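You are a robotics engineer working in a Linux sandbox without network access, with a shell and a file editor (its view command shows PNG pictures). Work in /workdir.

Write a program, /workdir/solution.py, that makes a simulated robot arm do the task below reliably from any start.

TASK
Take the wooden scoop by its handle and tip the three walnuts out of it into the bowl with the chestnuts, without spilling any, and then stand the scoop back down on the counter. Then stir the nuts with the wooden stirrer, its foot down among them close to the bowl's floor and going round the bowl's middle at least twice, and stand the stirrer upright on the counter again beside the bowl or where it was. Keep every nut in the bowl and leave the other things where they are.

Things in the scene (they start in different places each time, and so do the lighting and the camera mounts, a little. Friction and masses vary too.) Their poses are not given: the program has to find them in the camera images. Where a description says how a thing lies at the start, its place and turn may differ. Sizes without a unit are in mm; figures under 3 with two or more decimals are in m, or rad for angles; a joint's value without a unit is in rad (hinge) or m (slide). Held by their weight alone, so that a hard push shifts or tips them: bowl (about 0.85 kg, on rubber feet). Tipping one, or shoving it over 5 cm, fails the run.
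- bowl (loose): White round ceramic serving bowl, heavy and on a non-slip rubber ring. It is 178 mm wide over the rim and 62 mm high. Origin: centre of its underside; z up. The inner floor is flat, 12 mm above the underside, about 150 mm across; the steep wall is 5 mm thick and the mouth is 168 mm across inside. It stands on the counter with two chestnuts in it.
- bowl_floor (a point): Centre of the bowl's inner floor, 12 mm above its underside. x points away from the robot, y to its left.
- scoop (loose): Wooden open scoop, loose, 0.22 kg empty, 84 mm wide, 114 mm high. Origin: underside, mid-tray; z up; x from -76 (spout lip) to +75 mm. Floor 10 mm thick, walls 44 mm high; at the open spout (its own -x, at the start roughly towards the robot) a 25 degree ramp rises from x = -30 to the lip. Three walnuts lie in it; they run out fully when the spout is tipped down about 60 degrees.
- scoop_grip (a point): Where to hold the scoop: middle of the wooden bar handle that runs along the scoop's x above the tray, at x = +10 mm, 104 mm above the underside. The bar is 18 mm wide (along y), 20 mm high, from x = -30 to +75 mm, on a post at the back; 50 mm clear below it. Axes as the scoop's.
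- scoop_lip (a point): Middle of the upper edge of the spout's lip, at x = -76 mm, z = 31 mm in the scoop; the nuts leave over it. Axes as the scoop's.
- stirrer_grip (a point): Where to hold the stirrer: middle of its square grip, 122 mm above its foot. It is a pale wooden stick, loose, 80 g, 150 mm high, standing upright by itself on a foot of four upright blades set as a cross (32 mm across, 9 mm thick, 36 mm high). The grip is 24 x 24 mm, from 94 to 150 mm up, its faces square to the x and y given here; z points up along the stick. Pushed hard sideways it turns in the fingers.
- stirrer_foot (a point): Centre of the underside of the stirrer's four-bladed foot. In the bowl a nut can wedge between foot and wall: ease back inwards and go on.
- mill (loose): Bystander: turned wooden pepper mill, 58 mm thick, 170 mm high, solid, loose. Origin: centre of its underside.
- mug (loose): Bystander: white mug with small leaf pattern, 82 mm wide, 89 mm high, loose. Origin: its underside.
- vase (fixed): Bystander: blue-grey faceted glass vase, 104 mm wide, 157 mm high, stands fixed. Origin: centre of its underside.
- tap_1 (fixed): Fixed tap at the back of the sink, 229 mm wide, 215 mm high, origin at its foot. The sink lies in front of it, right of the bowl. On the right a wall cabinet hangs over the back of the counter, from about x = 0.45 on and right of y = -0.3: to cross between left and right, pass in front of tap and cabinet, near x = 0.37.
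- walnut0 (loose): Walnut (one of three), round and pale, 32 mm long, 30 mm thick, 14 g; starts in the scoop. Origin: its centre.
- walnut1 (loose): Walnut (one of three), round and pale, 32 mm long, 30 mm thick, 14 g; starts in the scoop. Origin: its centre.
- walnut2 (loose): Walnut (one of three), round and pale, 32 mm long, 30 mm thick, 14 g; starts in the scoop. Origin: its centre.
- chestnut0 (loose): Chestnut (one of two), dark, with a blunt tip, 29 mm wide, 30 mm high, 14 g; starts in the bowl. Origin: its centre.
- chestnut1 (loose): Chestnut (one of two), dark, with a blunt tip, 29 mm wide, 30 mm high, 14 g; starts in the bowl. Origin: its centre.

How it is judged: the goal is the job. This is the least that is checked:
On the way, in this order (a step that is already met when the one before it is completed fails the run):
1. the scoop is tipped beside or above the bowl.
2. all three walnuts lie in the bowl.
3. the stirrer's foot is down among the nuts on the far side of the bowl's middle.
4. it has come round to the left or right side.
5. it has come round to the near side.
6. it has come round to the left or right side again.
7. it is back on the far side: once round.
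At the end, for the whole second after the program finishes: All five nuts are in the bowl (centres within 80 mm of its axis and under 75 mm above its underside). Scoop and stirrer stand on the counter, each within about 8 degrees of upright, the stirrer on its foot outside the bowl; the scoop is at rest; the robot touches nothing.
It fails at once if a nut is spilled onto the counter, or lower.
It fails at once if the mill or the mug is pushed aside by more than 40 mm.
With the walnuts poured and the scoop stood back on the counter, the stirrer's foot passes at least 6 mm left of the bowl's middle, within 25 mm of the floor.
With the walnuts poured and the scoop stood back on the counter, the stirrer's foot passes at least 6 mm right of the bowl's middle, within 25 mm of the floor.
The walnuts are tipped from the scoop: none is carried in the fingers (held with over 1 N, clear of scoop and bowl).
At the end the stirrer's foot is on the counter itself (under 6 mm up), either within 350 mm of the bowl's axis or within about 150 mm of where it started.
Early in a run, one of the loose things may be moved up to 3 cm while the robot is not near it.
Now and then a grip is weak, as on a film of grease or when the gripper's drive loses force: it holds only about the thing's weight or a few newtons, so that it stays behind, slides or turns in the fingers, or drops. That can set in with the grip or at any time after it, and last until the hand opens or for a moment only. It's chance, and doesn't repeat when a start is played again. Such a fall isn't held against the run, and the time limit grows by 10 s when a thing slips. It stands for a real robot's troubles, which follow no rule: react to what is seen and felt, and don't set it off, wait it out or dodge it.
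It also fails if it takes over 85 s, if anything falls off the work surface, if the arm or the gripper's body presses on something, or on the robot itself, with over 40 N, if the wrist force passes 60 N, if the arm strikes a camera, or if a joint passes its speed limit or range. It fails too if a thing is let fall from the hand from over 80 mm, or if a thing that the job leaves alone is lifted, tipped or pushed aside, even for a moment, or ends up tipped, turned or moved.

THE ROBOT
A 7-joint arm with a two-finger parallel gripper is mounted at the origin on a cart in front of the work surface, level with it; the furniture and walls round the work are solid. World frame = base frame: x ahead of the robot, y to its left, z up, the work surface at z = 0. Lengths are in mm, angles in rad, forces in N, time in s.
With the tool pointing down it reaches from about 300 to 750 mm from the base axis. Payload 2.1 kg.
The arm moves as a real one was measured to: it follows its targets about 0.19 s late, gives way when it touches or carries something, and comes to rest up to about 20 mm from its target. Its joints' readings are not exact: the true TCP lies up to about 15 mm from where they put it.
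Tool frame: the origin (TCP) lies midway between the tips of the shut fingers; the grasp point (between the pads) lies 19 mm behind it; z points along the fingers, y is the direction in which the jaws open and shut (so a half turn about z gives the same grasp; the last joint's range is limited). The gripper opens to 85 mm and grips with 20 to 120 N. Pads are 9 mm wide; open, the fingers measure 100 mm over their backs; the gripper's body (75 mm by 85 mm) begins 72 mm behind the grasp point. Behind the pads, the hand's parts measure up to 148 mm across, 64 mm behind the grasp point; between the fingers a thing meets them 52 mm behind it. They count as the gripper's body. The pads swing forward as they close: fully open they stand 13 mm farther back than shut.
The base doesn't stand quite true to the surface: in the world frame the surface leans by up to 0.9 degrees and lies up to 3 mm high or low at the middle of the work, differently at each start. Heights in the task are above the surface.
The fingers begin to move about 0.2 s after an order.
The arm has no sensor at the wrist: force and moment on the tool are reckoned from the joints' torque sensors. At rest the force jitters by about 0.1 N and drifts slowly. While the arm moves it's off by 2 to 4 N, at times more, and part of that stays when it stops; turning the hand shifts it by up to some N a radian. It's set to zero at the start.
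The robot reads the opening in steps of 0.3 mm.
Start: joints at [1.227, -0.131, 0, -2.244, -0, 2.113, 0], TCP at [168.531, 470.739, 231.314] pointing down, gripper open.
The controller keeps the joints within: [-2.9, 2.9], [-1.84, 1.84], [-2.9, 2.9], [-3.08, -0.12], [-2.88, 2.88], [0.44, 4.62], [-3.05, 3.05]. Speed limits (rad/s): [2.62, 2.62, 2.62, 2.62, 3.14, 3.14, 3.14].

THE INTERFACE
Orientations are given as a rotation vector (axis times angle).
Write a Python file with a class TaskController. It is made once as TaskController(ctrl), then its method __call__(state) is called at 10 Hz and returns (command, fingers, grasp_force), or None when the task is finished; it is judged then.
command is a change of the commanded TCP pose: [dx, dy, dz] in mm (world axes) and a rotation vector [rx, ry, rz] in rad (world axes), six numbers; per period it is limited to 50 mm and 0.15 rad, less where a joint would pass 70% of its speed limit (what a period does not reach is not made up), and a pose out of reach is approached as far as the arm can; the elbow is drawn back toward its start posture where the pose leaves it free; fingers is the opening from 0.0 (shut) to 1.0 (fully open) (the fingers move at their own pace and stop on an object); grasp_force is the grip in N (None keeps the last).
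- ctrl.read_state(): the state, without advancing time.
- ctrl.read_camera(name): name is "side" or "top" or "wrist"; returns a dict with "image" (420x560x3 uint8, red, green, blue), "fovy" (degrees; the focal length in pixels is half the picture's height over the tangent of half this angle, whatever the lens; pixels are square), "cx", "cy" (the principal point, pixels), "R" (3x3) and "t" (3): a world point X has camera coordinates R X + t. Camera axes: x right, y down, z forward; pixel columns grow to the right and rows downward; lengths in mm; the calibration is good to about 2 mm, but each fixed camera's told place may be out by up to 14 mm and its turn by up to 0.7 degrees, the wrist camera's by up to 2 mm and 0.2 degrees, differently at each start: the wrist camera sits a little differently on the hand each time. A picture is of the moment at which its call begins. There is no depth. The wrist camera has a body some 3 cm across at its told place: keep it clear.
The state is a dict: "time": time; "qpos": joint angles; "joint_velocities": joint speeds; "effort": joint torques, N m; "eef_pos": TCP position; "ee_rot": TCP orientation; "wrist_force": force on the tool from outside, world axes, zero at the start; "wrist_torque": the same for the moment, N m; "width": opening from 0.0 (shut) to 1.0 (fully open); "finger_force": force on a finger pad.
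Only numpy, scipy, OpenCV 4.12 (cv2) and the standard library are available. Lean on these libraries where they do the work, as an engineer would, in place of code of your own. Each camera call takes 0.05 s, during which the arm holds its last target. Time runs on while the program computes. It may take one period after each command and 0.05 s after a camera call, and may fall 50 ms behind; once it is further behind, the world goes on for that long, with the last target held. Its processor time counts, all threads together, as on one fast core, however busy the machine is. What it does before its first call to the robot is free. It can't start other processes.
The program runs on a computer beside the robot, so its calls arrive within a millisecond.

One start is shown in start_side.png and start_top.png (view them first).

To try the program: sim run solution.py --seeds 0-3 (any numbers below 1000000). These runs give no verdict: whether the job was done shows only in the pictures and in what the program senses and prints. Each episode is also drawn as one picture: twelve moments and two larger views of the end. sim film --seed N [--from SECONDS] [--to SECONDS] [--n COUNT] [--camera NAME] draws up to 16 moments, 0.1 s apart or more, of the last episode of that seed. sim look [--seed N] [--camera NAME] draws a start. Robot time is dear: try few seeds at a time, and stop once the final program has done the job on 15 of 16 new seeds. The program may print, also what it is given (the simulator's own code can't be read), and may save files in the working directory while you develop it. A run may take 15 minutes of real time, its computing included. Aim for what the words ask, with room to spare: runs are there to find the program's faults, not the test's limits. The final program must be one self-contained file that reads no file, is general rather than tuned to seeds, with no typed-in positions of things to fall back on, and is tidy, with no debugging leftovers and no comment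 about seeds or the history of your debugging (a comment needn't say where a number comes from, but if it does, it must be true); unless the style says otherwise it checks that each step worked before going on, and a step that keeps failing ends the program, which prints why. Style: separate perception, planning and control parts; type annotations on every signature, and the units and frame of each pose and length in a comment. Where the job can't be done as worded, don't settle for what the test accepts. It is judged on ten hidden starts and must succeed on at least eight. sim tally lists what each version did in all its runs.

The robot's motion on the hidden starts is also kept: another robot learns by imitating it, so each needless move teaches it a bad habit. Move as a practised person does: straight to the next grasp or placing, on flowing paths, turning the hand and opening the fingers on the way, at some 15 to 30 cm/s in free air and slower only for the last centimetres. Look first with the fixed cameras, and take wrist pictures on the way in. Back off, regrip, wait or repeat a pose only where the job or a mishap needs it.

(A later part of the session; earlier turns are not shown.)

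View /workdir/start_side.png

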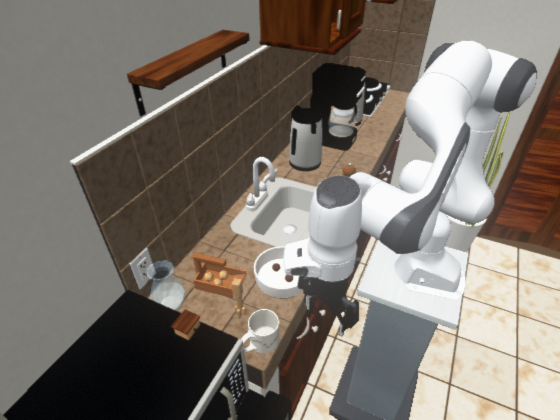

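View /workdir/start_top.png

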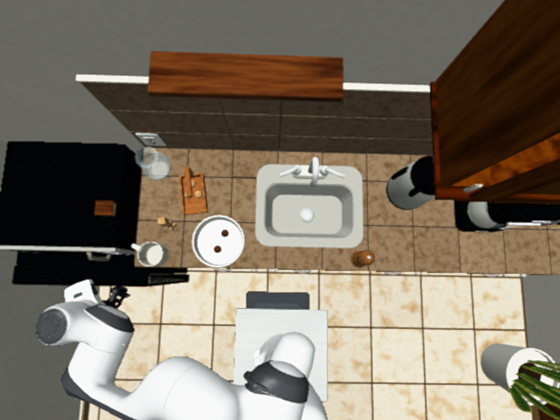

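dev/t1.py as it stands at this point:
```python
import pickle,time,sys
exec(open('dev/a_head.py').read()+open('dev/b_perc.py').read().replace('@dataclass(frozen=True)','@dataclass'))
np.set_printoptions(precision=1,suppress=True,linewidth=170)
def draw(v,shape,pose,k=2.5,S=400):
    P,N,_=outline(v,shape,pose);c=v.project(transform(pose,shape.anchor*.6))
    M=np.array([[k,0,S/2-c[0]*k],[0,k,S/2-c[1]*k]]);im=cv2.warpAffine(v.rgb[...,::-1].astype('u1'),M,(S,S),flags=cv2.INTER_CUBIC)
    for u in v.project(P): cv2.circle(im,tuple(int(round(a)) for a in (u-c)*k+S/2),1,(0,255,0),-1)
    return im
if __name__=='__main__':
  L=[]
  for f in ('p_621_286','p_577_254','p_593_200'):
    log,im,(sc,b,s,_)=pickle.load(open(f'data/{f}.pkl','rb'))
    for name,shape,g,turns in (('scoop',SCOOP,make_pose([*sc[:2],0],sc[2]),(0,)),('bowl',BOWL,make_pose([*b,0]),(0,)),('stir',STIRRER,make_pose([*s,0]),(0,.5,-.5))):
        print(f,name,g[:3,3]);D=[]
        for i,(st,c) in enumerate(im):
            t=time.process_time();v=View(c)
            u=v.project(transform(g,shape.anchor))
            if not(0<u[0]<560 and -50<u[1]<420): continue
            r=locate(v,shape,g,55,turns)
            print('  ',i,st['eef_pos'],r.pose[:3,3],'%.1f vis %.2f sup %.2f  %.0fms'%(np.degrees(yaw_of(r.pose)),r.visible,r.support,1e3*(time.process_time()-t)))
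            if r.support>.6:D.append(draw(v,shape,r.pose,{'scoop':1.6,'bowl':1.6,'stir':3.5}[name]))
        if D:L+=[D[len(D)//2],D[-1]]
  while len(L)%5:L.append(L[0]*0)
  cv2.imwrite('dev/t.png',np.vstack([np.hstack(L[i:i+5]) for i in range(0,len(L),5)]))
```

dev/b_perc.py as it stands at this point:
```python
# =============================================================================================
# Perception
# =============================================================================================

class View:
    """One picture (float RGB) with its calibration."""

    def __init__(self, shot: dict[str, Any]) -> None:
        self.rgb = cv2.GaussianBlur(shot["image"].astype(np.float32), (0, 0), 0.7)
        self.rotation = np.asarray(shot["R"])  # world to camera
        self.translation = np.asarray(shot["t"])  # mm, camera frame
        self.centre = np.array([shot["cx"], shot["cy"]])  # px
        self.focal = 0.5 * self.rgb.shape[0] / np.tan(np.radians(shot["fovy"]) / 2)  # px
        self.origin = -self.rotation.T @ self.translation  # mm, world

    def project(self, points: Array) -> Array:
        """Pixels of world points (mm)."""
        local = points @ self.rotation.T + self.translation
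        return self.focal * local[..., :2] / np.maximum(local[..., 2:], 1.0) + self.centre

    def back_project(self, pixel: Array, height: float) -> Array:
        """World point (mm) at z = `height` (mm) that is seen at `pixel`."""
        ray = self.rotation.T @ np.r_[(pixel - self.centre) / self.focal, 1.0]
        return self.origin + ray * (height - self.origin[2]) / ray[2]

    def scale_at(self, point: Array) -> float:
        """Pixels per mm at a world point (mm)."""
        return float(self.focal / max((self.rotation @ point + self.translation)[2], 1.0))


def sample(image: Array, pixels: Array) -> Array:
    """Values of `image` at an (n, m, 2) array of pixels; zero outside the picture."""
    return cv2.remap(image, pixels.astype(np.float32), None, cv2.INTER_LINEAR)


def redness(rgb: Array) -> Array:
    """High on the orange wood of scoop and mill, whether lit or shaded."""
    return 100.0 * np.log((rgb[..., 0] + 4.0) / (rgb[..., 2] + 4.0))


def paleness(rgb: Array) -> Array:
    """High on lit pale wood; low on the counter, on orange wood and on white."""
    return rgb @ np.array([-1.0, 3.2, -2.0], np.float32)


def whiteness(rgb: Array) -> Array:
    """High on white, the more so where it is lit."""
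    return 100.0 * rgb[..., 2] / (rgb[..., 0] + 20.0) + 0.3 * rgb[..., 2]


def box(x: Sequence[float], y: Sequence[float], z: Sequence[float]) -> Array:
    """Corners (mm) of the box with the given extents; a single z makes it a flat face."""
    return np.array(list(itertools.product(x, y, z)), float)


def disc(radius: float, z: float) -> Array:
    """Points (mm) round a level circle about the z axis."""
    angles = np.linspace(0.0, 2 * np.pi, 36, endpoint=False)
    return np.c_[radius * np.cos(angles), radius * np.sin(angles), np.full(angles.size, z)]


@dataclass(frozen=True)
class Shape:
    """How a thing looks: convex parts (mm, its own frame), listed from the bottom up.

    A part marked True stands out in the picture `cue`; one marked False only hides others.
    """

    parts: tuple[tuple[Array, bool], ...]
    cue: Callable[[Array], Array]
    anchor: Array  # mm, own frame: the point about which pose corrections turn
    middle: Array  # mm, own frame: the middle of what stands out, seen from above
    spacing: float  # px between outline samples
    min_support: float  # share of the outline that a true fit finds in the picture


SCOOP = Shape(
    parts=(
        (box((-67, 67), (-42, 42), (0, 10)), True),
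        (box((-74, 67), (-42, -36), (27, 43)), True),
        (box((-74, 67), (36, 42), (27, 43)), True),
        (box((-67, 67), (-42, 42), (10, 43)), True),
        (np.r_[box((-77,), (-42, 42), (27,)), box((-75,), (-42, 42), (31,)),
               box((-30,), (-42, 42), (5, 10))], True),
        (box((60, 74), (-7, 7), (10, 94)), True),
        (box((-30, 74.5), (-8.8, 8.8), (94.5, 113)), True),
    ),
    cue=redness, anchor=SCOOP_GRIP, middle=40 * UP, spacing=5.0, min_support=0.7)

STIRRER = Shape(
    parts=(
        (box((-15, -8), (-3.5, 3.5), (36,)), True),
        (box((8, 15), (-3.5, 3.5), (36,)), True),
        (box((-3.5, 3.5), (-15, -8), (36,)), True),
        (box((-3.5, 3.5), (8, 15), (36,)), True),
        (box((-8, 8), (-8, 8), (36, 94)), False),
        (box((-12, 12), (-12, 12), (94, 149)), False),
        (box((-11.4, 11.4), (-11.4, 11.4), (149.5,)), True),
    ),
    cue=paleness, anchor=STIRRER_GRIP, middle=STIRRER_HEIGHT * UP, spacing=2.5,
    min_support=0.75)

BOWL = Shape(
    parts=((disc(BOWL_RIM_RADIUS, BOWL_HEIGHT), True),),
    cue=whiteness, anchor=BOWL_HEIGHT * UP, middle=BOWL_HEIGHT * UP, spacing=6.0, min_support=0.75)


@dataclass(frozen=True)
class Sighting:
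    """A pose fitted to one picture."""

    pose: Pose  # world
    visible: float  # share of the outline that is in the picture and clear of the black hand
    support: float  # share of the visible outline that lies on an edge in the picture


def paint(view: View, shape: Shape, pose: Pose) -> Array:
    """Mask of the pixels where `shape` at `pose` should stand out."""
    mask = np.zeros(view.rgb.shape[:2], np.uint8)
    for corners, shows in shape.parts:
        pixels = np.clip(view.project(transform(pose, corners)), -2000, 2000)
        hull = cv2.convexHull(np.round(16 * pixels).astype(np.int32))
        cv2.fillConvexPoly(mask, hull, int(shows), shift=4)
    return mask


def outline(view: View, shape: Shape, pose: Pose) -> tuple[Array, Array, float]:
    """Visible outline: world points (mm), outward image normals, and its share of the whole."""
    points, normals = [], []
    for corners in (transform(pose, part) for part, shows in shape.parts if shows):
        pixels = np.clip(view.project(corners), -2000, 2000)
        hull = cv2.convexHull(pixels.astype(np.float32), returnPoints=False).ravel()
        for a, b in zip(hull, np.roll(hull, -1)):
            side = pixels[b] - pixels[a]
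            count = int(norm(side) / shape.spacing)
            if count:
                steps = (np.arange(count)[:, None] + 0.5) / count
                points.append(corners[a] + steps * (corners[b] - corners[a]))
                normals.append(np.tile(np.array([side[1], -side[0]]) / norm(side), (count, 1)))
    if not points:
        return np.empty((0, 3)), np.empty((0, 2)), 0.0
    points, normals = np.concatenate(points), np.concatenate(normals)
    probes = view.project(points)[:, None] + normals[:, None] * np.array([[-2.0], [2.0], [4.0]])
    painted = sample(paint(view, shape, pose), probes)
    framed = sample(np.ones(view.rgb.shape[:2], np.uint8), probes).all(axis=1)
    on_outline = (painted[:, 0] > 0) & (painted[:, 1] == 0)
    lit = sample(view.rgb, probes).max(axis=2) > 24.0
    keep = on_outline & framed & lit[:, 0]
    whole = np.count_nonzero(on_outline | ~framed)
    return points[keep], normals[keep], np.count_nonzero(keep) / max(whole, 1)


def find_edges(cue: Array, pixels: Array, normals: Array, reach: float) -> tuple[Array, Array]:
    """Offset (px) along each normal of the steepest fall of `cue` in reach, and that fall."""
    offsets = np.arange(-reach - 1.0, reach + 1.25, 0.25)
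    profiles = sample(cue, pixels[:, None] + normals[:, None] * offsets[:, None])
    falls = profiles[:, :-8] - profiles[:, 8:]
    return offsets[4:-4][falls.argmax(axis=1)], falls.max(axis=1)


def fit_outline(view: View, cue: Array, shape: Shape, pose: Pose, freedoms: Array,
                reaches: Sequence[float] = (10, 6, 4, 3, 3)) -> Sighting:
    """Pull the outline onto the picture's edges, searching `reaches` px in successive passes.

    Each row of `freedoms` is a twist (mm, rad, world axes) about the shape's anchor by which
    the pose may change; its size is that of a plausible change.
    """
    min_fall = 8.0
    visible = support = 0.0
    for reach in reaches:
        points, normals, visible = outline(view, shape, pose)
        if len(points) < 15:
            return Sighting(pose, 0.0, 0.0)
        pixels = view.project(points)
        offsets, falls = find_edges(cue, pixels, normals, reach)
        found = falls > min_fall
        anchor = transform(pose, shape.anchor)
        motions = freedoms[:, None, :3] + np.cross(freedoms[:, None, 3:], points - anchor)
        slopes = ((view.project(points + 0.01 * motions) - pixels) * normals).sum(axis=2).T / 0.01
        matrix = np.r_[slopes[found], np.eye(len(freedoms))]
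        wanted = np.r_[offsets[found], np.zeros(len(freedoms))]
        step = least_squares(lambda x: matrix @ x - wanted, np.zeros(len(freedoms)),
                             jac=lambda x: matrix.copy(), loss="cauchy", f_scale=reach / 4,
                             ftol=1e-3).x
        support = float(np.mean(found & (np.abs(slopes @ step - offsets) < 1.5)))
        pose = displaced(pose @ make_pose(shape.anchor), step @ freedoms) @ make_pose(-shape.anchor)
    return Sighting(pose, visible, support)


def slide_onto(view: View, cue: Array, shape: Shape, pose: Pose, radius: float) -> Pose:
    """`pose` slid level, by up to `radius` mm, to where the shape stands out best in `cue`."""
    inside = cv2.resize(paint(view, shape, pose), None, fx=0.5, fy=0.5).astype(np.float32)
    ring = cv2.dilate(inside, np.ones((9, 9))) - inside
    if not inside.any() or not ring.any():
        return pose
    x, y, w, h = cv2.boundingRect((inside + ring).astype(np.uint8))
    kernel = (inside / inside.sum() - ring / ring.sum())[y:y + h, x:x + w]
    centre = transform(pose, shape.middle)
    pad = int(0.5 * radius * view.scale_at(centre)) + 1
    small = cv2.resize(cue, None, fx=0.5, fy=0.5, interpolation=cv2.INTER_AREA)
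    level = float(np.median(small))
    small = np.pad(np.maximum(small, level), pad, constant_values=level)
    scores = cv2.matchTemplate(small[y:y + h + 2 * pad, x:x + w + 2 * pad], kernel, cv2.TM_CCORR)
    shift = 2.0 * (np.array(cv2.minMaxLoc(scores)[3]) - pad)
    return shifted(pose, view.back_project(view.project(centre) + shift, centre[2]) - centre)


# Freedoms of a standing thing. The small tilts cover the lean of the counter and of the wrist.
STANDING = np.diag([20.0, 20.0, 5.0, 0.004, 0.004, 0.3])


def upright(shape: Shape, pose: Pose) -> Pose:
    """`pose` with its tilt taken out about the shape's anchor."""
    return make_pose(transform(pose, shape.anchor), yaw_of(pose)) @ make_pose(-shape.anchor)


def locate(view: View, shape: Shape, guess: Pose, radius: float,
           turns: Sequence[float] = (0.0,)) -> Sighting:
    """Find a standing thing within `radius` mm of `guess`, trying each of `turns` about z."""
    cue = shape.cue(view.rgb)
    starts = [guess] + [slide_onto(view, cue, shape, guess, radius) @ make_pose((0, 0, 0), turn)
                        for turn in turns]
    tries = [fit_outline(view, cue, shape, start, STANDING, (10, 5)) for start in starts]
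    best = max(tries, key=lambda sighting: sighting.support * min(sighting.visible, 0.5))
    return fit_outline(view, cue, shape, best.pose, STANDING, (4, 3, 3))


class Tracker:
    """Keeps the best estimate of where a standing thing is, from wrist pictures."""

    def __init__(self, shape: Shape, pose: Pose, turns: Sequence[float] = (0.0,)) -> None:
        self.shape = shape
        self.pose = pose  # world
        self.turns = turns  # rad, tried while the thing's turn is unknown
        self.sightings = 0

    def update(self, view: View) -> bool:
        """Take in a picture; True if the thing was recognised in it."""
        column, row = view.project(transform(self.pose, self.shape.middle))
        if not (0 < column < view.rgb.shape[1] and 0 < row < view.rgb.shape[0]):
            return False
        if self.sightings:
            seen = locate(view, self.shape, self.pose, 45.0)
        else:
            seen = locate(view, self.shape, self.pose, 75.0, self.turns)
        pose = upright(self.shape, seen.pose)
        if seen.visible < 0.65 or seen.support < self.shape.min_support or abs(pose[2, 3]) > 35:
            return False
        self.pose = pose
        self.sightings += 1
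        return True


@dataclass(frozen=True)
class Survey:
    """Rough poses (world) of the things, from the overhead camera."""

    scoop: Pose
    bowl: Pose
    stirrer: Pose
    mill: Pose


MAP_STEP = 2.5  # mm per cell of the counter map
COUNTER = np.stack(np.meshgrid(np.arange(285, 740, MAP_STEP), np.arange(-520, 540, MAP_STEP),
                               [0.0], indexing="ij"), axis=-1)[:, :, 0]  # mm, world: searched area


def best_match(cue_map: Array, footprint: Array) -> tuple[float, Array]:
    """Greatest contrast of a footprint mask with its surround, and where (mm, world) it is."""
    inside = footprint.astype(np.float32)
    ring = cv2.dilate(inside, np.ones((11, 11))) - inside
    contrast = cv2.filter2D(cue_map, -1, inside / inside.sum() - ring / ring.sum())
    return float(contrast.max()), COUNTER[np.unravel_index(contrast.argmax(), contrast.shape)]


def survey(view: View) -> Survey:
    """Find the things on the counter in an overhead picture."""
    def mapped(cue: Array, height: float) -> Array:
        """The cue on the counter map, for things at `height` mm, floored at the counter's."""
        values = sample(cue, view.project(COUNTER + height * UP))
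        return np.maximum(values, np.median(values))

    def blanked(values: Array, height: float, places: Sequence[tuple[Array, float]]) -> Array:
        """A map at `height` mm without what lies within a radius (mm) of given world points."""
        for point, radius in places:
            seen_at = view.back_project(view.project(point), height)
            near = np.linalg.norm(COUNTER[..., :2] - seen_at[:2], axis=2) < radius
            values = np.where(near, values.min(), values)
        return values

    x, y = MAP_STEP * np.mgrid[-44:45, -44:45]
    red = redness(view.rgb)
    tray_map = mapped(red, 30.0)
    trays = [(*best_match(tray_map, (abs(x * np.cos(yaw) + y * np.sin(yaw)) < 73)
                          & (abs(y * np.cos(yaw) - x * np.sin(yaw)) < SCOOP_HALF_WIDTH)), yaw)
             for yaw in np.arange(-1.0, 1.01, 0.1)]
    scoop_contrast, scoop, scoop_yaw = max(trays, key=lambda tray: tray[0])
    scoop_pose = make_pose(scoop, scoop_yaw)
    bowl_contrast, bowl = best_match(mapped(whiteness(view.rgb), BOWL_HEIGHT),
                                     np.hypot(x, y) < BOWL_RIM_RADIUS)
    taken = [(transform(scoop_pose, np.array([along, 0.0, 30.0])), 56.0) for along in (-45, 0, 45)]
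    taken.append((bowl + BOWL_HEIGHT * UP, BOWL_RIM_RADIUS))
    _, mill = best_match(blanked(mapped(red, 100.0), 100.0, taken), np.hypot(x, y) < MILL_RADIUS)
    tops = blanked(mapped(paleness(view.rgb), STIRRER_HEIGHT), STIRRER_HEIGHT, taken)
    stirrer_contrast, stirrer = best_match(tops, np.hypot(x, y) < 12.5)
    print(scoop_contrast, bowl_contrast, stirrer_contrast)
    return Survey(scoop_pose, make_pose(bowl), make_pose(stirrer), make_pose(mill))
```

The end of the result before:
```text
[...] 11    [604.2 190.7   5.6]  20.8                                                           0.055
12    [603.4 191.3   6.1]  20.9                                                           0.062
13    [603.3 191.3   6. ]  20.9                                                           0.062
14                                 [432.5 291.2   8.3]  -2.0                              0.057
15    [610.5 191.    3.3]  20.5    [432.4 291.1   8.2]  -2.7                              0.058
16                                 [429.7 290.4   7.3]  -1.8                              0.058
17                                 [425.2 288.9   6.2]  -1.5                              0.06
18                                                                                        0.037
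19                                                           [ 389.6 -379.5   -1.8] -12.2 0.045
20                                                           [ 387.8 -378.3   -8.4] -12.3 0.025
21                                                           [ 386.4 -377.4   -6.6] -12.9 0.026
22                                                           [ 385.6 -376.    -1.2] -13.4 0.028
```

```bash
cd /workdir; python3 - <<'E'
s=open('dev/b_perc.py').read()
s=s.replace("np.arange(-520, 540, MAP_STEP)","np.arange(-460, 540, MAP_STEP)").replace("np.arange(-1.0, 1.01, 0.1)","np.arange(-0.8, 0.81, 0.1)")
s=s.replace("    print(scoop_contrast, bowl_contrast, stirrer_contrast)\n","    if min(scoop_contrast, bowl_contrast, stirrer_contrast) < 12.0:\n        return None\n")
s=s.replace('def survey(view: View) -> Survey:\n    """Find the things on the counter in an overhead picture."""','def survey(view: View) -> Survey | None:\n    """Find the things on the counter in an overhead picture; None if one is missing."""')
s+='''def locate_held(view: View, shape: Shape, tool: Pose, in_hand: Pose) -> Pose | None:
    """Pose (tool frame) of a thing between the fingers, last seen at `in_hand`; None if lost."""
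    cue = shape.cue(view.rgb)
    axes = np.kron(np.eye(2), tool[:3, :3].T)
    freedoms = np.diag([8.0, 1.0, 8.0, 0.01, 0.15, 0.01]) @ axes  # the pads leave three free
    seen = fit_outline(view, cue, shape, tool @ in_hand, freedoms, (8, 4, 3))
    if seen.support < shape.min_support or seen.visible < 0.3:
        level = 0.5 * (np.median(cue) + np.percentile(cue, 99.5))
        gain = np.clip(cue - level, -15.0, 15.0)
        starts = [shifted(tool @ pitched(np.eye(4), -PAD_SETBACK * UP, turn) @ in_hand, -drop * UP)
                  for turn in np.arange(-1.05, 1.06, 0.15) for drop in (0.0, 12.0, 24.0)]
        starts.sort(key=lambda start: -gain[paint(view, shape, start) > 0].sum())
        tries = [fit_outline(view, cue, shape, start, freedoms, (14, 8, 4, 3))
                 for start in starts[:2]]
        seen = max(tries, key=lambda sighting: sighting.support)
    if seen.support < shape.min_support or seen.visible < 0.3:
        return None
    return np.linalg.inv(tool) @ seen.pose


def walnut_share(view: View, scoop: Pose) -> float:
    """Share of the floor and ramp of the scoop (world pose) that walnuts cover in the picture."""
    x, y = np.meshgrid(np.arange(-68.0, 56.0, 2.0), np.arange(-30.0, 31.0, 2.0))
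    z = np.interp(x, [SCOOP_LIP[0], -30.0], [SCOOP_LIP[2], 10.0])
    rgb = sample(view.rgb, view.project(transform(scoop, np.stack([x, y, z], axis=-1)))) + 4.0
    hue = np.log(rgb[..., 0] / rgb[..., 1])
    wooden = (hue > 0.1) & (rgb[..., 0] > 35.0)
    if not wooden.any():
        return 0.0
    pale = wooden & (hue < 0.68 * np.percentile(hue[wooden], 75))
    return float(cv2.erode(pale.astype(np.uint8), np.ones((3, 3))).mean())


class NutMap:
    """Where nuts lie in the bowl, pieced together from wrist pictures."""

    STEP = 2.0  # mm per cell
    CELLS = STEP * np.stack(np.mgrid[-36:37, -36:37], axis=-1)  # mm from the bowl's middle, x and y

    def __init__(self) -> None:
        self.taken = np.zeros(self.CELLS.shape[:2], bool)

    def update(self, view: View, bowl: Pose, stirrer: Pose) -> None:
        """Take in a picture, leaving out what the hand and the held stirrer hide (world poses)."""
        heights = np.full((*self.taken.shape, 1), BOWL_FLOOR + NUT_SIZE / 2)
        pixels = view.project(bowl[:3, 3] + np.concatenate([self.CELLS, heights], axis=-1))
        envelope = Shape(((box((-19, 19), (-19, 19), (0, STIRRER_HEIGHT)), True),),
                         paleness, UP, UP, 0.0, 0.0)
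        rgb = sample(view.rgb, pixels)
        clear = (sample(paint(view, envelope, stirrer), pixels) == 0) & (rgb[..., 0] > 20.0)
        self.taken = np.where(clear, redness(rgb) > 38.0, self.taken)

    def free_spot(self, max_radius: float) -> Array:
        """The place (mm, x and y from the bowl's middle) in `max_radius` farthest from any nut."""
        room = self.STEP * cv2.distanceTransform((~self.taken).astype(np.uint8), cv2.DIST_L2, 5)
        radii = np.linalg.norm(self.CELLS, axis=-1)
        merit = np.where(radii <= max_radius, np.minimum(room, 26.0) + 0.05 * radii, -1.0)
        return self.CELLS[np.unravel_index(merit.argmax(), merit.shape)]


'''
open('dev/b_perc.py','w').write(s)
E
cat > dev/c_plan.py <<'E'
# =============================================================================================
# Planning
# =============================================================================================

FREE_SPEED = 260.0  # mm/s with an empty hand
CARRY_SPEED = 200.0  # mm/s
NEAR_SPEED = 130.0  # mm/s close to a thing
TOUCH_SPEED = 35.0  # mm/s for the last millimetres of a placing
TURN_RATE = 0.85  # rad/s
TIP_RATE = 0.5  # rad/s while pouring

TRANSIT_HEIGHT = 200.0  # mm of the TCP above the counter: clears the mill
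CROSSING_X = 370.0  # mm, world: the lane in front of the tap and the wall cabinet
SINK_Y = -80.0  # mm, world: where the lane passes the tap
POUR_YAW = -0.55  # rad: tipping this way keeps the wrist clear of its singularity
POUR_TILT = 1.13  # rad
LIP_SHORT = 12.0  # mm by which the lip stays short of the bowl's middle
STIR_RADIUS = 29.0  # mm: just leaves room for a nut between foot and wall
STIR_CLEARANCE = 8.0  # mm between the foot and the bowl's floor
STIR_SPEED = 95.0  # mm/s
STIR_TURNS = 2.3


@dataclass(frozen=True)
class Leg:
    """A straight stretch of a route."""

    goal: Pose  # world
    speed: float  # mm/s
    turn_rate: float = TURN_RATE  # rad/s


@dataclass(frozen=True)
class Grip:
    """How a thing is taken."""

    name: str
    shape: Shape  # held at its anchor, with the jaws along its y
    thickness: float  # mm between the pads
    lean: float  # rad by which the hand leans back, away from the wall and the cabinet
    opening: float  # mm between the pads on the way in and out
    force: float  # N

    def tool_pose(self, thing: Pose) -> Pose:
        """TCP pose (world) for taking the thing that stands at `thing` (world)."""
        pointing_down = np.diag([1.0, -1.0, -1.0, 1.0])
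        return (thing @ make_pose(self.shape.anchor, pitch=-self.lean) @ pointing_down
                @ make_pose(PAD_SETBACK * UP))


SCOOP_HOLD = Grip("scoop", SCOOP, thickness=18.0, lean=0.10, opening=52.0, force=100.0)
STIRRER_HOLD = Grip("stirrer", STIRRER, thickness=24.0, lean=0.22, opening=56.0, force=80.0)


def at_height(pose: Pose, z: float) -> Pose:
    """`pose` moved up or down to world height `z` (mm)."""
    return shifted(pose, (z - pose[2, 3]) * UP)


def lane(start: Pose, end: Pose, speed: float) -> list[Leg]:
    """The leg through the crossing lane, if the way from `start` to `end` passes the sink."""
    if (start[1, 3] - SINK_Y) * (end[1, 3] - SINK_Y) > 0:
        return []
    share = (SINK_Y - start[1, 3]) / (end[1, 3] - start[1, 3])
    via = displaced(start, share * twist_between(start, end))
    via[0, 3] = min(via[0, 3], CROSSING_X + 30.0)
    return [Leg(at_height(via, max(start[2, 3], end[2, 3])), speed)]


def passing(start: Pose, end: Pose, point: Array, obstacle: Array, room: float) -> Pose:
    """A pose between `start` and `end` that keeps `point` (mm, own frame) off `obstacle`.

    It lies where the point's straight way comes closest to the obstacle (mm, world), pushed
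    out level to `room` mm, or to as much room as the two ends have.
    """
    a, b = (transform(pose, point)[:2] - obstacle[:2] for pose in (start, end))
    share = float(np.clip(a @ (a - b) / max((a - b) @ (a - b), 1.0), 0.25, 0.75))
    nearest = a + share * (b - a)
    room = max(min(room, norm(a) + 15.0, norm(b) + 15.0), norm(nearest))
    via = displaced(start, share * twist_between(start, end))
    aside = obstacle[:2] + nearest * room / max(norm(nearest), 1.0) - transform(via, point)[:2]
    return shifted(via, np.r_[aside, 0.0])


def reach_route(start: Pose, grip: Grip, thing: Pose) -> list[Leg]:
    """TCP legs from `start` to the grasp of the thing that stands at `thing`."""
    grasp = grip.tool_pose(thing)
    height = thing[2, 3] + TRANSIT_HEIGHT
    if norm((grasp - start)[:2, 3]) < 40.0:
        height = max(start[2, 3], grasp[2, 3] + 60.0)
    above = at_height(grasp, height)
    risen = at_height(start, max(start[2, 3], height))
    return [Leg(risen, CARRY_SPEED), *lane(risen, above, FREE_SPEED), Leg(above, FREE_SPEED),
            Leg(shifted(grasp, 25.0 * UP), NEAR_SPEED), Leg(grasp, 70.0)]


def pour_pose(bowl: Pose, tilt: float) -> Pose:
    """Scoop pose, tipped by `tilt`, with its lip as low over the bowl as rim and nuts allow."""
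    heel = transform(make_pose((0, 0, 0), pitch=-tilt), np.array([-68.0, 0.0, 0.0]) - SCOOP_LIP)
    to_rim = np.sqrt(BOWL_MOUTH_RADIUS ** 2 - SCOOP_HALF_WIDTH ** 2) - LIP_SHORT - 8.0
    over_rim = BOWL_HEIGHT + 14.0 - heel[2] - (to_rim - heel[0]) * np.tan(tilt)
    over_nuts = BOWL_FLOOR + NUT_SIZE + 11.0 - heel[2]
    lip = transform(make_pose(bowl[:3, 3], POUR_YAW),
                    np.array([LIP_SHORT, 0.0, max(over_rim, over_nuts, BOWL_HEIGHT)]))
    return make_pose(lip, POUR_YAW, -tilt) @ make_pose(-SCOOP_LIP)


def tipping_route(bowl: Pose, start: float, end: float, rate: float) -> list[Leg]:
    """Scoop legs that change its tilt over the bowl from `start` to `end` at `rate` rad/s."""
    return [Leg(pour_pose(bowl, tilt), CARRY_SPEED, rate) for tilt in np.linspace(start, end, 9)[1:]]


def scoop_way(home: Pose, bowl: Pose, neighbours: Sequence[Pose]) -> list[Pose]:
    """Level scoop poses from above `home` to above the bowl, clear of tall `neighbours`."""
    over_bowl = pour_pose(bowl, 0.0)
    lifted = at_height(home, home[2, 3] + BOWL_HEIGHT + 18.0)
    halfway = (lifted[:3, 3] + over_bowl[:3, 3]) / 2
    nearest = min((pose[:3, 3] for pose in neighbours), key=lambda p: norm(p - halfway))
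    room = SCOOP_HALF_WIDTH + MILL_RADIUS + 35.0
    return [lifted, passing(lifted, over_bowl, SCOOP_LIP, nearest, room), over_bowl]


def stirrer_way(home: Pose, bowl: Pose, spot: Array, scoop: Pose) -> list[Pose]:
    """Stirrer poses from above `home` to above `spot` (mm, x and y from the bowl's middle)."""
    lifted = at_height(home, home[2, 3] + MUG_HEIGHT + 14.0)
    over_bowl = at_height(stir_pose(home, bowl, spot), bowl[2, 3] + MUG_HEIGHT + 8.0)
    handle_tip = transform(scoop, np.array([-30.0, 0.0, SCOOP_HEIGHT]))
    return [lifted, passing(lifted, over_bowl, np.zeros(3), handle_tip, 65.0), over_bowl]


def stir_pose(home: Pose, bowl: Pose, spot: Array) -> Pose:
    """Stirrer pose, turned as at `home`, with the foot low at `spot` (mm from the middle)."""
    return shifted(home, bowl[:3, 3] + np.r_[spot, BOWL_FLOOR + STIR_CLEARANCE] - home[:3, 3])


E
cat > dev/d_ctrl.py <<'E'
# =============================================================================================
# Control
# =============================================================================================

Steps = Generator[None, None, None]  # a behaviour that yields once per control period
Route = Callable[[], Sequence[Leg]]  # legs, planned afresh from the latest estimates


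class Failure(Exception):
    """The job cannot go on."""


class Slip(Exception):
    """The held thing is no longer firmly in the fingers."""


class Arm:
    """Smooth TCP motion.

    A lead pose runs along straight legs. Its moving average, which rounds corners and bounds
    the acceleration, is sent to the robot together with a learnt offset for friction and sag.
    """

    STEP = 0.05  # s between lead poses
    WINDOW = 7  # lead poses averaged
    LAG = 0.19  # s by which the arm follows

    def __init__(self, state: dict[str, Any]) -> None:
        self.sense(state)
        self.lead = self.tool.copy()  # world
        self.sent = self.tool.copy()  # world: the robot's commanded pose
        self.offset = np.zeros(6)  # twist, mm and rad
        self.recent = deque([self.lead] * self.WINDOW, self.WINDOW)
        self.history = deque([(self.time, self.lead)] * 12, 12)  # (due time, smoothed pose)
        self.last_order = self.time - 0.1  # s
        self.steps_left = 0
        self.yielding = False  # True while contact must not be fought
        self.opening = FULL_OPENING  # mm ordered
        self.grip_force = 40.0  # N ordered

    def sense(self, state: dict[str, Any]) -> None:
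        """Take in the robot's state."""
        self.time = float(state["time"])
        self.tool = displaced(np.eye(4), np.r_[state["eef_pos"], state["ee_rot"]])  # world
        self.force = np.asarray(state["wrist_force"], float)  # N, world axes
        self.gap = FULL_OPENING * float(state["width"])  # mm
        self.pad_force = float(state["finger_force"])  # N

    def begin_period(self) -> None:
        """Allot the lead as many steps as time has passed since the last order."""
        self.steps_left = int(np.clip(round((self.time - self.last_order) / self.STEP), 2, 3))

    def advance(self, legs: Sequence[Leg]) -> int:
        """Run the lead along `legs` for this period; returns how many it has completed."""
        done = 0
        while self.steps_left and done < len(legs):
            time_left = self.STEP
            while time_left > 0 and done < len(legs):
                leg = legs[done]
                twist = twist_between(self.lead, leg.goal)
                needed = max(norm(twist[:3]) / leg.speed, norm(twist[3:]) / leg.turn_rate)
                if needed <= time_left:
                    self.lead, done = leg.goal, done + 1
                else:
                    self.lead = displaced(self.lead, twist * time_left / needed)
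                time_left -= needed
            self.recent.append(self.lead)
            self.steps_left -= 1
        return done

    def halt(self, pose: Pose) -> None:
        """Drop the motion still under way and stay at `pose` (world)."""
        self.lead = pose
        self.recent.extend([pose] * self.WINDOW)

    def smoothed(self) -> Pose:
        """Moving average (world) of the lead."""
        return displaced(self.lead, np.mean([twist_between(self.lead, p) for p in self.recent], 0))

    def error(self) -> tuple[Array, float]:
        """Twist (mm, rad) from the TCP to where it is due now, and the speed due (mm/s)."""
        due = self.time - self.LAG
        pairs = list(itertools.pairwise(self.history))
        (t0, p0), (t1, p1) = next((pair for pair in pairs if pair[1][0] >= due), pairs[-1])
        stride, span = twist_between(p0, p1), max(t1 - t0, 1e-3)
        wanted = displaced(p0, stride * np.clip((due - t0) / span, 0.0, 1.0))
        return twist_between(self.tool, wanted), (norm(stride[:3]) + 200 * norm(stride[3:])) / span

    def order(self) -> tuple[Array, float, float]:
        """This period's command for the robot."""
        self.recent.extend([self.lead] * self.steps_left)
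        if not self.yielding:
            error, speed = self.error()
            limit = np.repeat([25.0, 0.06], 3)
            gain = 1.8 * min(self.time - self.last_order, 0.15) / (1.0 + (speed / 120.0) ** 2)
            self.offset = np.clip(self.offset + gain * error, -limit, limit)
        wanted = self.smoothed()
        self.history.append((self.time + 0.1, wanted))
        command = twist_between(self.sent, displaced(wanted, self.offset))
        command /= max(1.0, norm(command[:3]) / 49.0, norm(command[3:]) / 0.148)
        self.sent = displaced(self.sent, command)
        self.last_order = self.time
        return command, self.opening / FULL_OPENING, self.grip_force


@dataclass
class Load:
    """A thing in the fingers."""

    grip: Grip
    home: Pose  # world: where it stood
    taken: Pose  # tool frame: how it lay in the fingers when it was taken
    in_hand: Pose  # tool frame: how it lies now
    slipped: bool = False
    misses: int = 0  # pictures in a row in which it was not recognised


class Job:
    """The steps of the task, each of which checks its outcome."""

    ATTEMPTS = 4

    def __init__(self, robot: Any, arm: Arm) -> None:
        self.robot = robot
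        self.arm = arm
        self.load: Load | None = None
        self.last_look = -1.0  # s
        self.view: View | None = None  # the latest wrist picture
        self.walnuts_left = True
        self.turns_stirred = 0.0
        self.nuts = NutMap()

    # ---- the task -------------------------------------------------------------------------

    def run(self) -> Steps:
        """Do the whole job."""
        for _ in range(self.ATTEMPTS):
            found = survey(View(self.robot.read_camera("top")))
            if found:
                break
            yield
        else:
            raise Failure("the overhead camera does not show scoop, bowl and stirrer")
        self.arm.sense(self.robot.read_state())
        self.survey = found
        self.scoop = Tracker(SCOOP, found.scoop)
        self.bowl = Tracker(BOWL, found.bowl)
        self.stirrer = Tracker(STIRRER, found.stirrer, turns=(0.0, -0.5, 0.5))
        yield from self.use(SCOOP_HOLD, self.scoop, self.pour, self.rescue_scoop)
        yield from self.use(STIRRER_HOLD, self.stirrer, self.stir, self.rescue_stirrer)
        yield from self.travel([Leg(shifted(self.arm.lead, 75.0 * UP), CARRY_SPEED)])
        yield from self.settle(10.0)

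    def use(self, grip: Grip, tracker: Tracker, work: Callable[[], Steps],
            rescue: Callable[[], Generator[None, None, bool]]) -> Steps:
        """Take a thing and work with it; after a slip, put it down and take it again."""
        for _ in range(self.ATTEMPTS):
            try:
                yield from self.take(grip, tracker)
                yield from work()
                return
            except Slip as slip:
                print(f"{self.arm.time:.1f} s: {grip.name}: {slip}")
                if (yield from rescue()):
                    return
        raise Failure(f"the {grip.name} keeps slipping")

    def pour(self) -> Steps:
        """Carry the scoop to the bowl, tip it until it is empty and stand it back."""
        if not self.bowl.sightings:
            raise Failure("the wrist camera has not found the bowl")
        yield from self.carry(lambda: [Leg(pose, CARRY_SPEED) for pose in self.way_of_scoop()]
                              + tipping_route(self.bowl.pose, 0.0, POUR_TILT, TIP_RATE))
        yield from self.wait(0.5, self.watch_load)
        tilt = POUR_TILT
        while self.walnuts_in_scoop():
            if tilt > POUR_TILT + 0.25:
                raise Failure("a walnut stays in the scoop")
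            tilt += 0.1
            yield from self.carry([Leg(pour_pose(self.bowl.pose, tilt), CARRY_SPEED)])
            yield from self.wait(0.7, self.watch_load)
        self.walnuts_left = False
        yield from self.carry(lambda: tipping_route(self.bowl.pose, tilt, 0.15, 0.75) + [
            Leg(pose, CARRY_SPEED) for pose in self.way_of_scoop()[1::-1]])
        yield from self.put_down(self.load.home, self.scoop)

    def stir(self) -> Steps:
        """Carry the stirrer into the bowl, circle among the nuts and stand it back."""
        home = self.load.home
        spot = np.zeros(2)  # mm from the bowl's middle

        def watch() -> None:
            """Follow the bowl and the nuts, to bring the foot down where no nut lies."""
            if self.watch_load() and self.bowl.update(self.view):
                self.nuts.update(self.view, self.bowl.pose, self.held_pose())
                spot[:] = self.nuts.free_spot(STIR_RADIUS + 4.0)

        def way() -> list[Leg]:
            return [Leg(pose, FREE_SPEED)
                    for pose in stirrer_way(home, self.bowl.pose, spot, self.scoop.pose)]

        yield from self.carry(way, watch)
        low = stir_pose(home, self.bowl.pose, spot)
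        yield from self.carry([Leg(shifted(low, 35.0 * UP), NEAR_SPEED), Leg(low, 70.0)])
        yield from self.circle(home, spot)
        spot[:] = (self.arm.lead @ self.load.in_hand)[:2, 3] - self.bowl.pose[:2, 3]
        yield from self.carry(lambda: way()[::-1])
        yield from self.put_down(home, self.stirrer)

    def circle(self, home: Pose, spot: Array) -> Steps:
        """Lead the foot round the bowl's middle from `spot`, easing in when a nut wedges."""
        radius, angle = norm(spot), float(np.arctan2(spot[1], spot[0]))
        rest_force = self.arm.force.copy()
        bearing = None
        deadline = self.arm.time + 16.0
        while self.turns_stirred < STIR_TURNS:
            if self.arm.time > deadline:
                raise Failure("the stirrer does not get round the bowl")
            self.watch_load()
            foot = self.held_pose()[:3, 3] - self.bowl.pose[:3, 3]
            if foot[2] < BOWL_FLOOR + 18.0 and norm(foot[:2]) > 10.0:
                now = complex(foot[0], foot[1])
                self.turns_stirred += np.angle(now / (bearing or now)) / (2 * np.pi)
                bearing = now
            wedged = norm((self.arm.force - rest_force)[:2]) > 6.0
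            radius = max(radius - 5.0, 14.0) if wedged else min(radius + 3.0, STIR_RADIUS)
            self.arm.begin_period()
            legs = []
            for _ in range(self.arm.steps_left):
                angle += self.arm.STEP * STIR_SPEED / STIR_RADIUS
                spot = radius * np.array([np.cos(angle), np.sin(angle)])
                legs.append(self.tool_leg(Leg(stir_pose(home, self.bowl.pose, spot), FREE_SPEED)))
            for leg in legs:
                self.arm.lead = leg.goal
                self.arm.recent.append(leg.goal)
            self.arm.steps_left = 0
            self.arm.yielding = True
            yield
        self.arm.yielding = False

    def way_of_scoop(self) -> list[Pose]:
        """Scoop poses (world) from above its place to above the bowl."""
        mill = shifted(self.survey.mill, self.bowl.pose[:3, 3] - self.survey.bowl[:3, 3])
        return scoop_way(self.load.home, self.bowl.pose, [mill, self.stirrer.pose])

    def walnuts_in_scoop(self) -> bool:
        """Whether the latest wrist picture shows a walnut in the held scoop."""
        return walnut_share(self.view, self.view_tool @ self.load.in_hand) > 0.02

    # ---- taking and putting down ----------------------------------------------------------

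    def take(self, grip: Grip, tracker: Tracker) -> Steps:
        """Reach for a standing thing, finding it on the way in, and close the fingers on it."""
        arm = self.arm
        start, known = arm.lead, tracker.sightings
        arm.opening, arm.grip_force = grip.opening, grip.force

        def watch() -> None:
            if self.look(0.2):
                tracker.update(self.view)
                if grip is SCOOP_HOLD:
                    self.bowl.update(self.view)
                    if not self.stirrer.sightings:
                        self.stirrer.update(self.view)

        yield from self.travel(lambda: reach_route(start, grip, tracker.pose)[:-2], watch)
        deadline = arm.time + 2.0
        while tracker.sightings <= known:
            if arm.time > deadline:
                raise Failure(f"the wrist camera does not find the {grip.name}")
            yield from self.wait(0.1, watch)
        yield from self.travel(lambda: reach_route(start, grip, tracker.pose)[-2:], watch)
        yield from self.settle(4.0)
        arm.opening, arm.yielding = 0.0, True
        deadline, gap = arm.time + 1.2, FULL_OPENING
        while arm.time < deadline and (gap - arm.gap > 0.5 or arm.pad_force < 0.3 * grip.force):
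            gap = arm.gap
            yield
        arm.yielding = False
        if abs(arm.gap - grip.thickness) > 4.0:
            raise Slip("the fingers did not close on its grip")
        self.look(0.0)
        planned = np.linalg.inv(self.view_tool) @ tracker.pose
        in_hand = locate_held(self.view, grip.shape, self.view_tool, planned)
        if in_hand is None:
            raise Slip("it is not seen in the fingers")
        self.load = Load(grip, self.view_tool @ in_hand, in_hand, in_hand)

    def put_down(self, place: Pose, tracker: Tracker) -> Steps:
        """Lower the held thing to `place` (world) until it is felt to stand, and let go."""
        arm = self.arm
        yield from self.carry([Leg(shifted(place, 10.0 * UP), NEAR_SPEED)])
        rest_force = arm.force[2]
        deadline = arm.time + 1.6
        while arm.time < deadline:
            above = self.held_pose()[2, 3] - place[2, 3]
            arm.yielding = above < 6.0
            if above > 15.0:
                rest_force += 0.5 * (arm.force[2] - rest_force)
            elif arm.force[2] - rest_force > 3.0:
                break
            arm.begin_period()
            arm.advance([self.tool_leg(Leg(shifted(place, -8.0 * UP), TOUCH_SPEED))])
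            yield
        arm.halt(at_height(arm.lead, arm.tool[2, 3] - 1.0))
        tracker.pose = upright(tracker.shape, self.held_pose())
        yield from self.let_go(self.load.grip)

    def let_go(self, grip: Grip) -> Steps:
        """Open the fingers and wait until they are clear of the thing."""
        self.load, self.arm.opening = None, grip.opening
        deadline = self.arm.time + 1.5
        while self.arm.gap < grip.thickness + 12.0:
            if self.arm.time > deadline:
                raise Failure("the fingers do not open")
            yield
        self.arm.yielding = False

    # ---- mishaps --------------------------------------------------------------------------

    def rescue_scoop(self) -> Generator[None, None, bool]:
        raise Failure("slip")
        yield

    rescue_stirrer = rescue_scoop

    # ---- seeing and moving ----------------------------------------------------------------

    def look(self, interval: float) -> bool:
        """Take a wrist picture if the last one is `interval` s old; True if one was taken."""
        if self.arm.time - self.last_look < interval:
            return False
        self.arm.sense(self.robot.read_state())
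        self.view_tool, self.last_look = self.arm.tool, self.arm.time
        self.view = View(self.robot.read_camera("wrist"))
        self.arm.sense(self.robot.read_state())
        return True

    def watch_load(self) -> bool:
        """Check the held thing by feel and, now and then, by sight; True if a picture was taken."""
        load = self.load
        if not self.look(0.2):
            return False
        seen = locate_held(self.view, load.grip.shape, self.view_tool, load.in_hand)
        self.seen = seen
        return True

    def held_pose(self) -> Pose:
        """Pose (world) of the held thing."""
        return self.arm.tool @ self.load.in_hand

    def tool_leg(self, leg: Leg) -> Leg:
        """The TCP's leg that takes the held thing along `leg`."""
        return Leg(leg.goal @ np.linalg.inv(self.load.in_hand), leg.speed, leg.turn_rate)

    def carry(self, route: Route | Sequence[Leg], watch: Callable[[], Any] | None = None) -> Steps:
        """Move the held thing along legs given as poses of the thing, watching the grip."""
        yield from self.travel(
            lambda: [self.tool_leg(leg) for leg in (route() if callable(route) else route)],
            watch or self.watch_load)

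    def travel(self, route: Route | Sequence[Leg], watch: Callable[[], Any] | None = None) -> Steps:
        """Run the lead to the end of a route; the arm flows on into whatever comes next."""
        done = 0
        while True:
            if watch:
                watch()
            legs = route() if callable(route) else route
            self.arm.begin_period()
            done += self.arm.advance(legs[done:])
            yield
            if done >= len(legs):
                return

    def wait(self, duration: float, watch: Callable[[], Any]) -> Steps:
        """Let the arm come up to the lead for `duration` s."""
        deadline = self.arm.time + duration - 0.01
        while self.arm.time < deadline:
            watch()
            self.arm.begin_period()
            yield

    def settle(self, tolerance: float) -> Steps:
        """Wait until the TCP is within `tolerance` mm of the lead."""
        deadline = self.arm.time + 3.0
        while norm((self.arm.lead - self.arm.tool)[:3, 3]) > tolerance:
            if self.arm.time > deadline:
                raise Failure("the arm does not reach its target")
            yield


class TaskController:
    """Runs the job, one control period per call."""

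    def __init__(self, ctrl: Any) -> None:
        cv2.setNumThreads(1)
        self.arm = Arm(ctrl.read_state())
        self.job = Job(ctrl, self.arm)
        self.steps = self.job.run()

    def __call__(self, state: dict[str, Any]) -> tuple[Array, float, float] | None:
        self.arm.sense(state)
        self.arm.begin_period()
        try:
            next(self.steps)
        except StopIteration:
            return None
        except Failure as failure:
            print(f"{self.arm.time:.1f} s: stopped: {failure}")
            return None
        return self.arm.order()
E
cat > dev/e_wrap.py <<'E'


import pickle as _pk, time as _tm, traceback as _tb
_Base = TaskController
class _Rec:
    def __init__(s, c): s.c=c; s.im=[]; s.owner=None
    def read_state(s): return s.c.read_state()
    def read_camera(s, n):
        st=s.c.read_state(); d=s.c.read_camera(n); L=getattr(s.owner.job,'load',None)
        s.im.append((n,st,d,None if L is None else (L.grip.name,L.in_hand.copy()))); return d
class TaskController(_Base):
    def __init__(s, ctrl):
        s.rec=_Rec(ctrl); s.rec.owner=s; s.log=[]; super().__init__(s.rec)
    def __call__(s, st):
        t=_tm.process_time()
        try: r=super().__call__(st)
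        except Exception: print(_tb.format_exc()); r=None
        g=s.steps; names=[]
        while g is not None and getattr(g,'gi_frame',None) is not None: names.append(g.gi_code.co_name); g=g.gi_yieldfrom
        j=s.job; L=j.load
        s.log.append(dict(st=st,ref=s.arm.history[-1][1],off=s.arm.offset.copy(),ph='/'.join(names[2:]) or '/'.join(names),cpu=_tm.process_time()-t,
            inh=None if L is None else L.in_hand.copy(),bowl=j.bowl.pose if hasattr(j,'bowl') else None,cmd=r,turns=j.turns_stirred,
            scoop=j.scoop.pose if hasattr(j,'bowl') else None,stir=j.stirrer.pose if hasattr(j,'bowl') else None))
        if r is None or st['time']>84.5:
            fn='/workdir/data/r_%d.pkl'%(_tm.time_ns()//1000%10**9)
            _pk.dump((s.log,s.rec.im),open(fn,'wb')); print('LOG',fn,'turns %.2f'%j.turns_stirred)
        return r
E
cat > dev/build.sh <<'E'
cd /workdir; cat dev/a_head.py dev/b_perc.py dev/c_plan.py dev/d_ctrl.py > solution.py; cat solution.py dev/e_wrap.py > dev/rec.py; python3 -c "import solution"
E
cat > dev/go.sh <<'E'
cd /workdir; sh dev/build.sh; sim run ${2:-dev/rec.py} --seeds $1 | tee dev/last.txt
awk '/^seed [0-9]+:/{s=$2; sub(":","",s)} /LOG/{system("mv "$2" data/run"s".pkl")}' dev/last.txt
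E
sh dev/go.sh 0
```

```text
seed 0: ran (28.51 s, 0.11 s of it while the program computed)
  peaks (forces smoothed over 0.04 s; joint_speed as a share of its limit): {'wrist_N': 4.94, 'joint_speed': 0.48}
  printed:
    LOG /workdir/data/r_152633269.pkl turns 2.34
seed 0 drawn, picture: /workdir/pics/film_16_0.png
1 run
```

View /workdir/pics/film_16_0.png

```bash
cd /workdir; cat > dev/show.py <<'E'
import sys,pickle;sys.path.insert(0,'/workdir')
from solution import *
np.set_printoptions(precision=1,suppress=True,linewidth=220,floatmode='fixed')
def load(s): return pickle.load(open(f'/workdir/data/run{s}.pkl','rb'))
def tool(st): return displaced(np.eye(4),np.r_[st['eef_pos'],st['ee_rot']])
def table(s,a=0,b=99,step=1):
    log,_=load(s)
    for e in log[::step]:
        st=e['st']
        if not a<=st['time']<=b: continue
        T=tool(st);o='' 
        if e['inh'] is not None:
            H=T@e['inh'];o='obj %s tilt %.0f'%(H[:3,3],np.degrees(tilt_of(H)))
        print('%5.2f %-24s'%(st['time'],e['ph'][-24:]),st['eef_pos'],'off',e['off'][:3],'F',st['wrist_force'],'w%.1f f%.0f'%(st['width']*85,st['finger_force']),'qd%.1f c%.0f'%(abs(st['joint_velocities']).max(),e['cpu']*1e3),o)
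def frames(s,a,b,n=12,fit=True):
    _,im=load(s);im=[x for x in im if x[0]=='wrist' and a<=x[1]['time']<=b];L=[]
    for i in np.unique(np.linspace(0,len(im)-1,n).round().astype(int)):
        _,st,c,h=im[i];v=View(c);I=(255*(c['image'][...,::-1]/255.)**.8).astype('u1').copy();txt='%.1f'%st['time']
        if h:
            sh=SCOOP if h[0]=='scoop' else STIRRER;T=tool(st);r=locate_held(v,sh,T,h[1]);p=T@(h[1] if r is None else r)
            for u in v.project(outline(v,sh,p)[0]): cv2.circle(I,(int(u[0]+.5),int(u[1]+.5)),1,(0,0,255) if r is None else (0,255,0),-1)
            if sh is SCOOP: txt+=' nuts %.3f'%walnut_share(v,p)
        cv2.putText(I,txt,(5,20),0,.7,(0,255,255),2);L.append(I)
    while len(L)%4: L.append(L[0]*0)
    cv2.imwrite('/workdir/dev/t.png',cv2.resize(np.vstack([np.hstack(L[i:i+4]) for i in range(0,len(L),4)]),None,fx=.85,fy=.85,interpolation=cv2.INTER_AREA))
def held(s,a=0,b=99):
    _,im=load(s)
    for n,st,c,h in im:
        if h and n=='wrist' and a<=st['time']<=b:
            sh=SCOOP if h[0]=='scoop' else STIRRER;T=tool(st);v=View(c);r=locate_held(v,sh,T,h[1])
            if r is None: print('%.2f'%st['time'],h[0],None);continue
            f=fit_outline(v,sh.cue(v.rgb),sh,T@r,np.eye(6)*1e-3,(3,))
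            print('%.2f'%st['time'],h[0],transform(r,sh.anchor),np.degrees(twist_between(h[1],r)[3:]),'vis %.2f sup %.2f'%(f.visible,f.support),'%.3f'%walnut_share(v,T@r) if sh is SCOOP else '')
if __name__=='__main__': exec(sys.argv[1])
E
python3 dev/show.py "table(0);held(0);frames(0,4,15,16)"
```

View /workdir/dev/t.png

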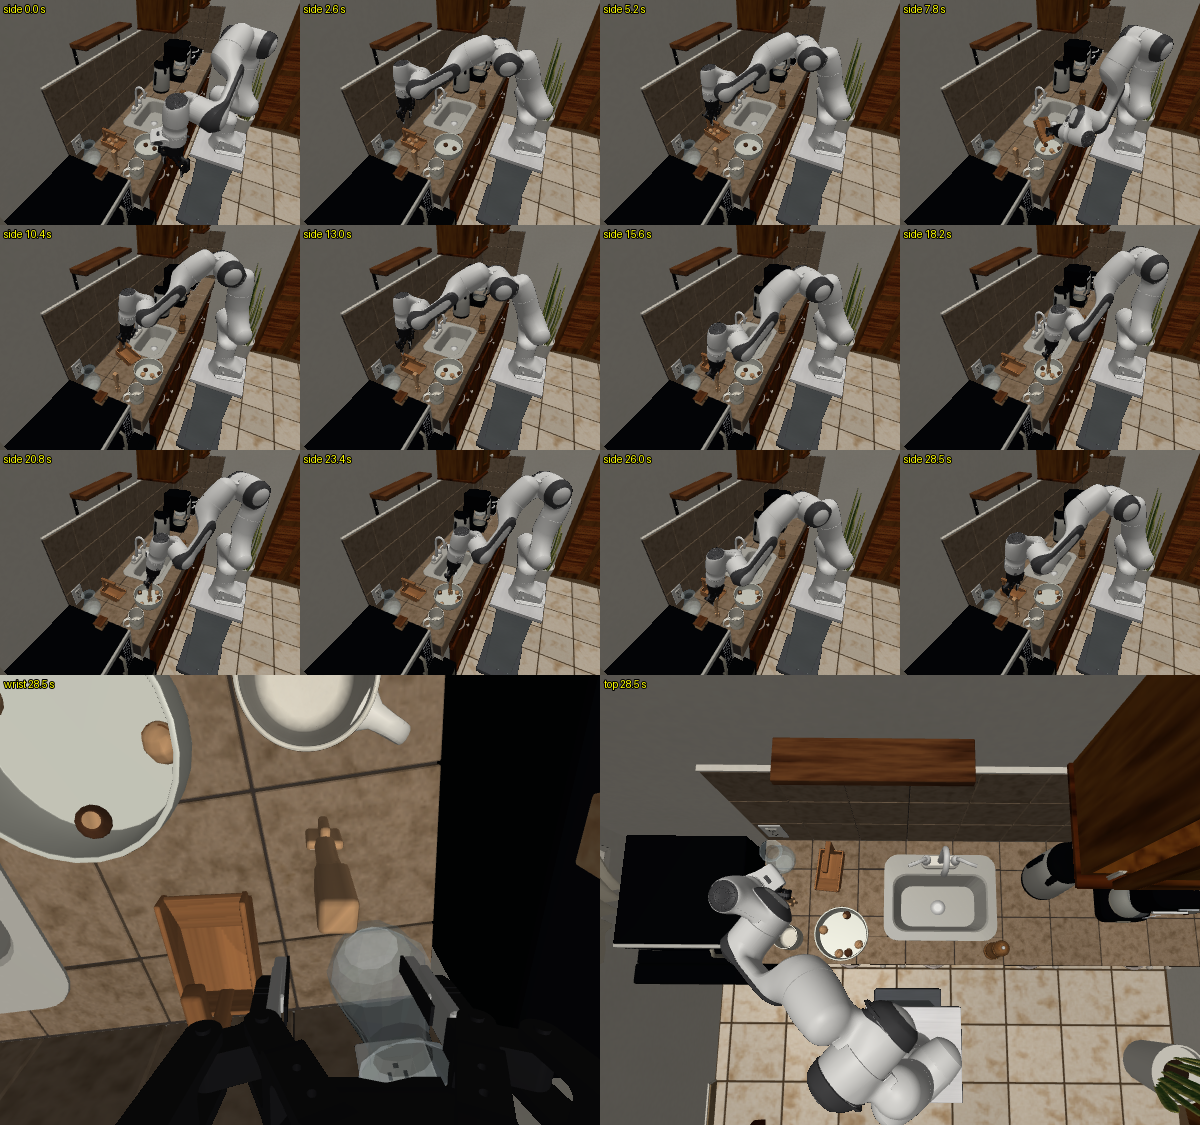

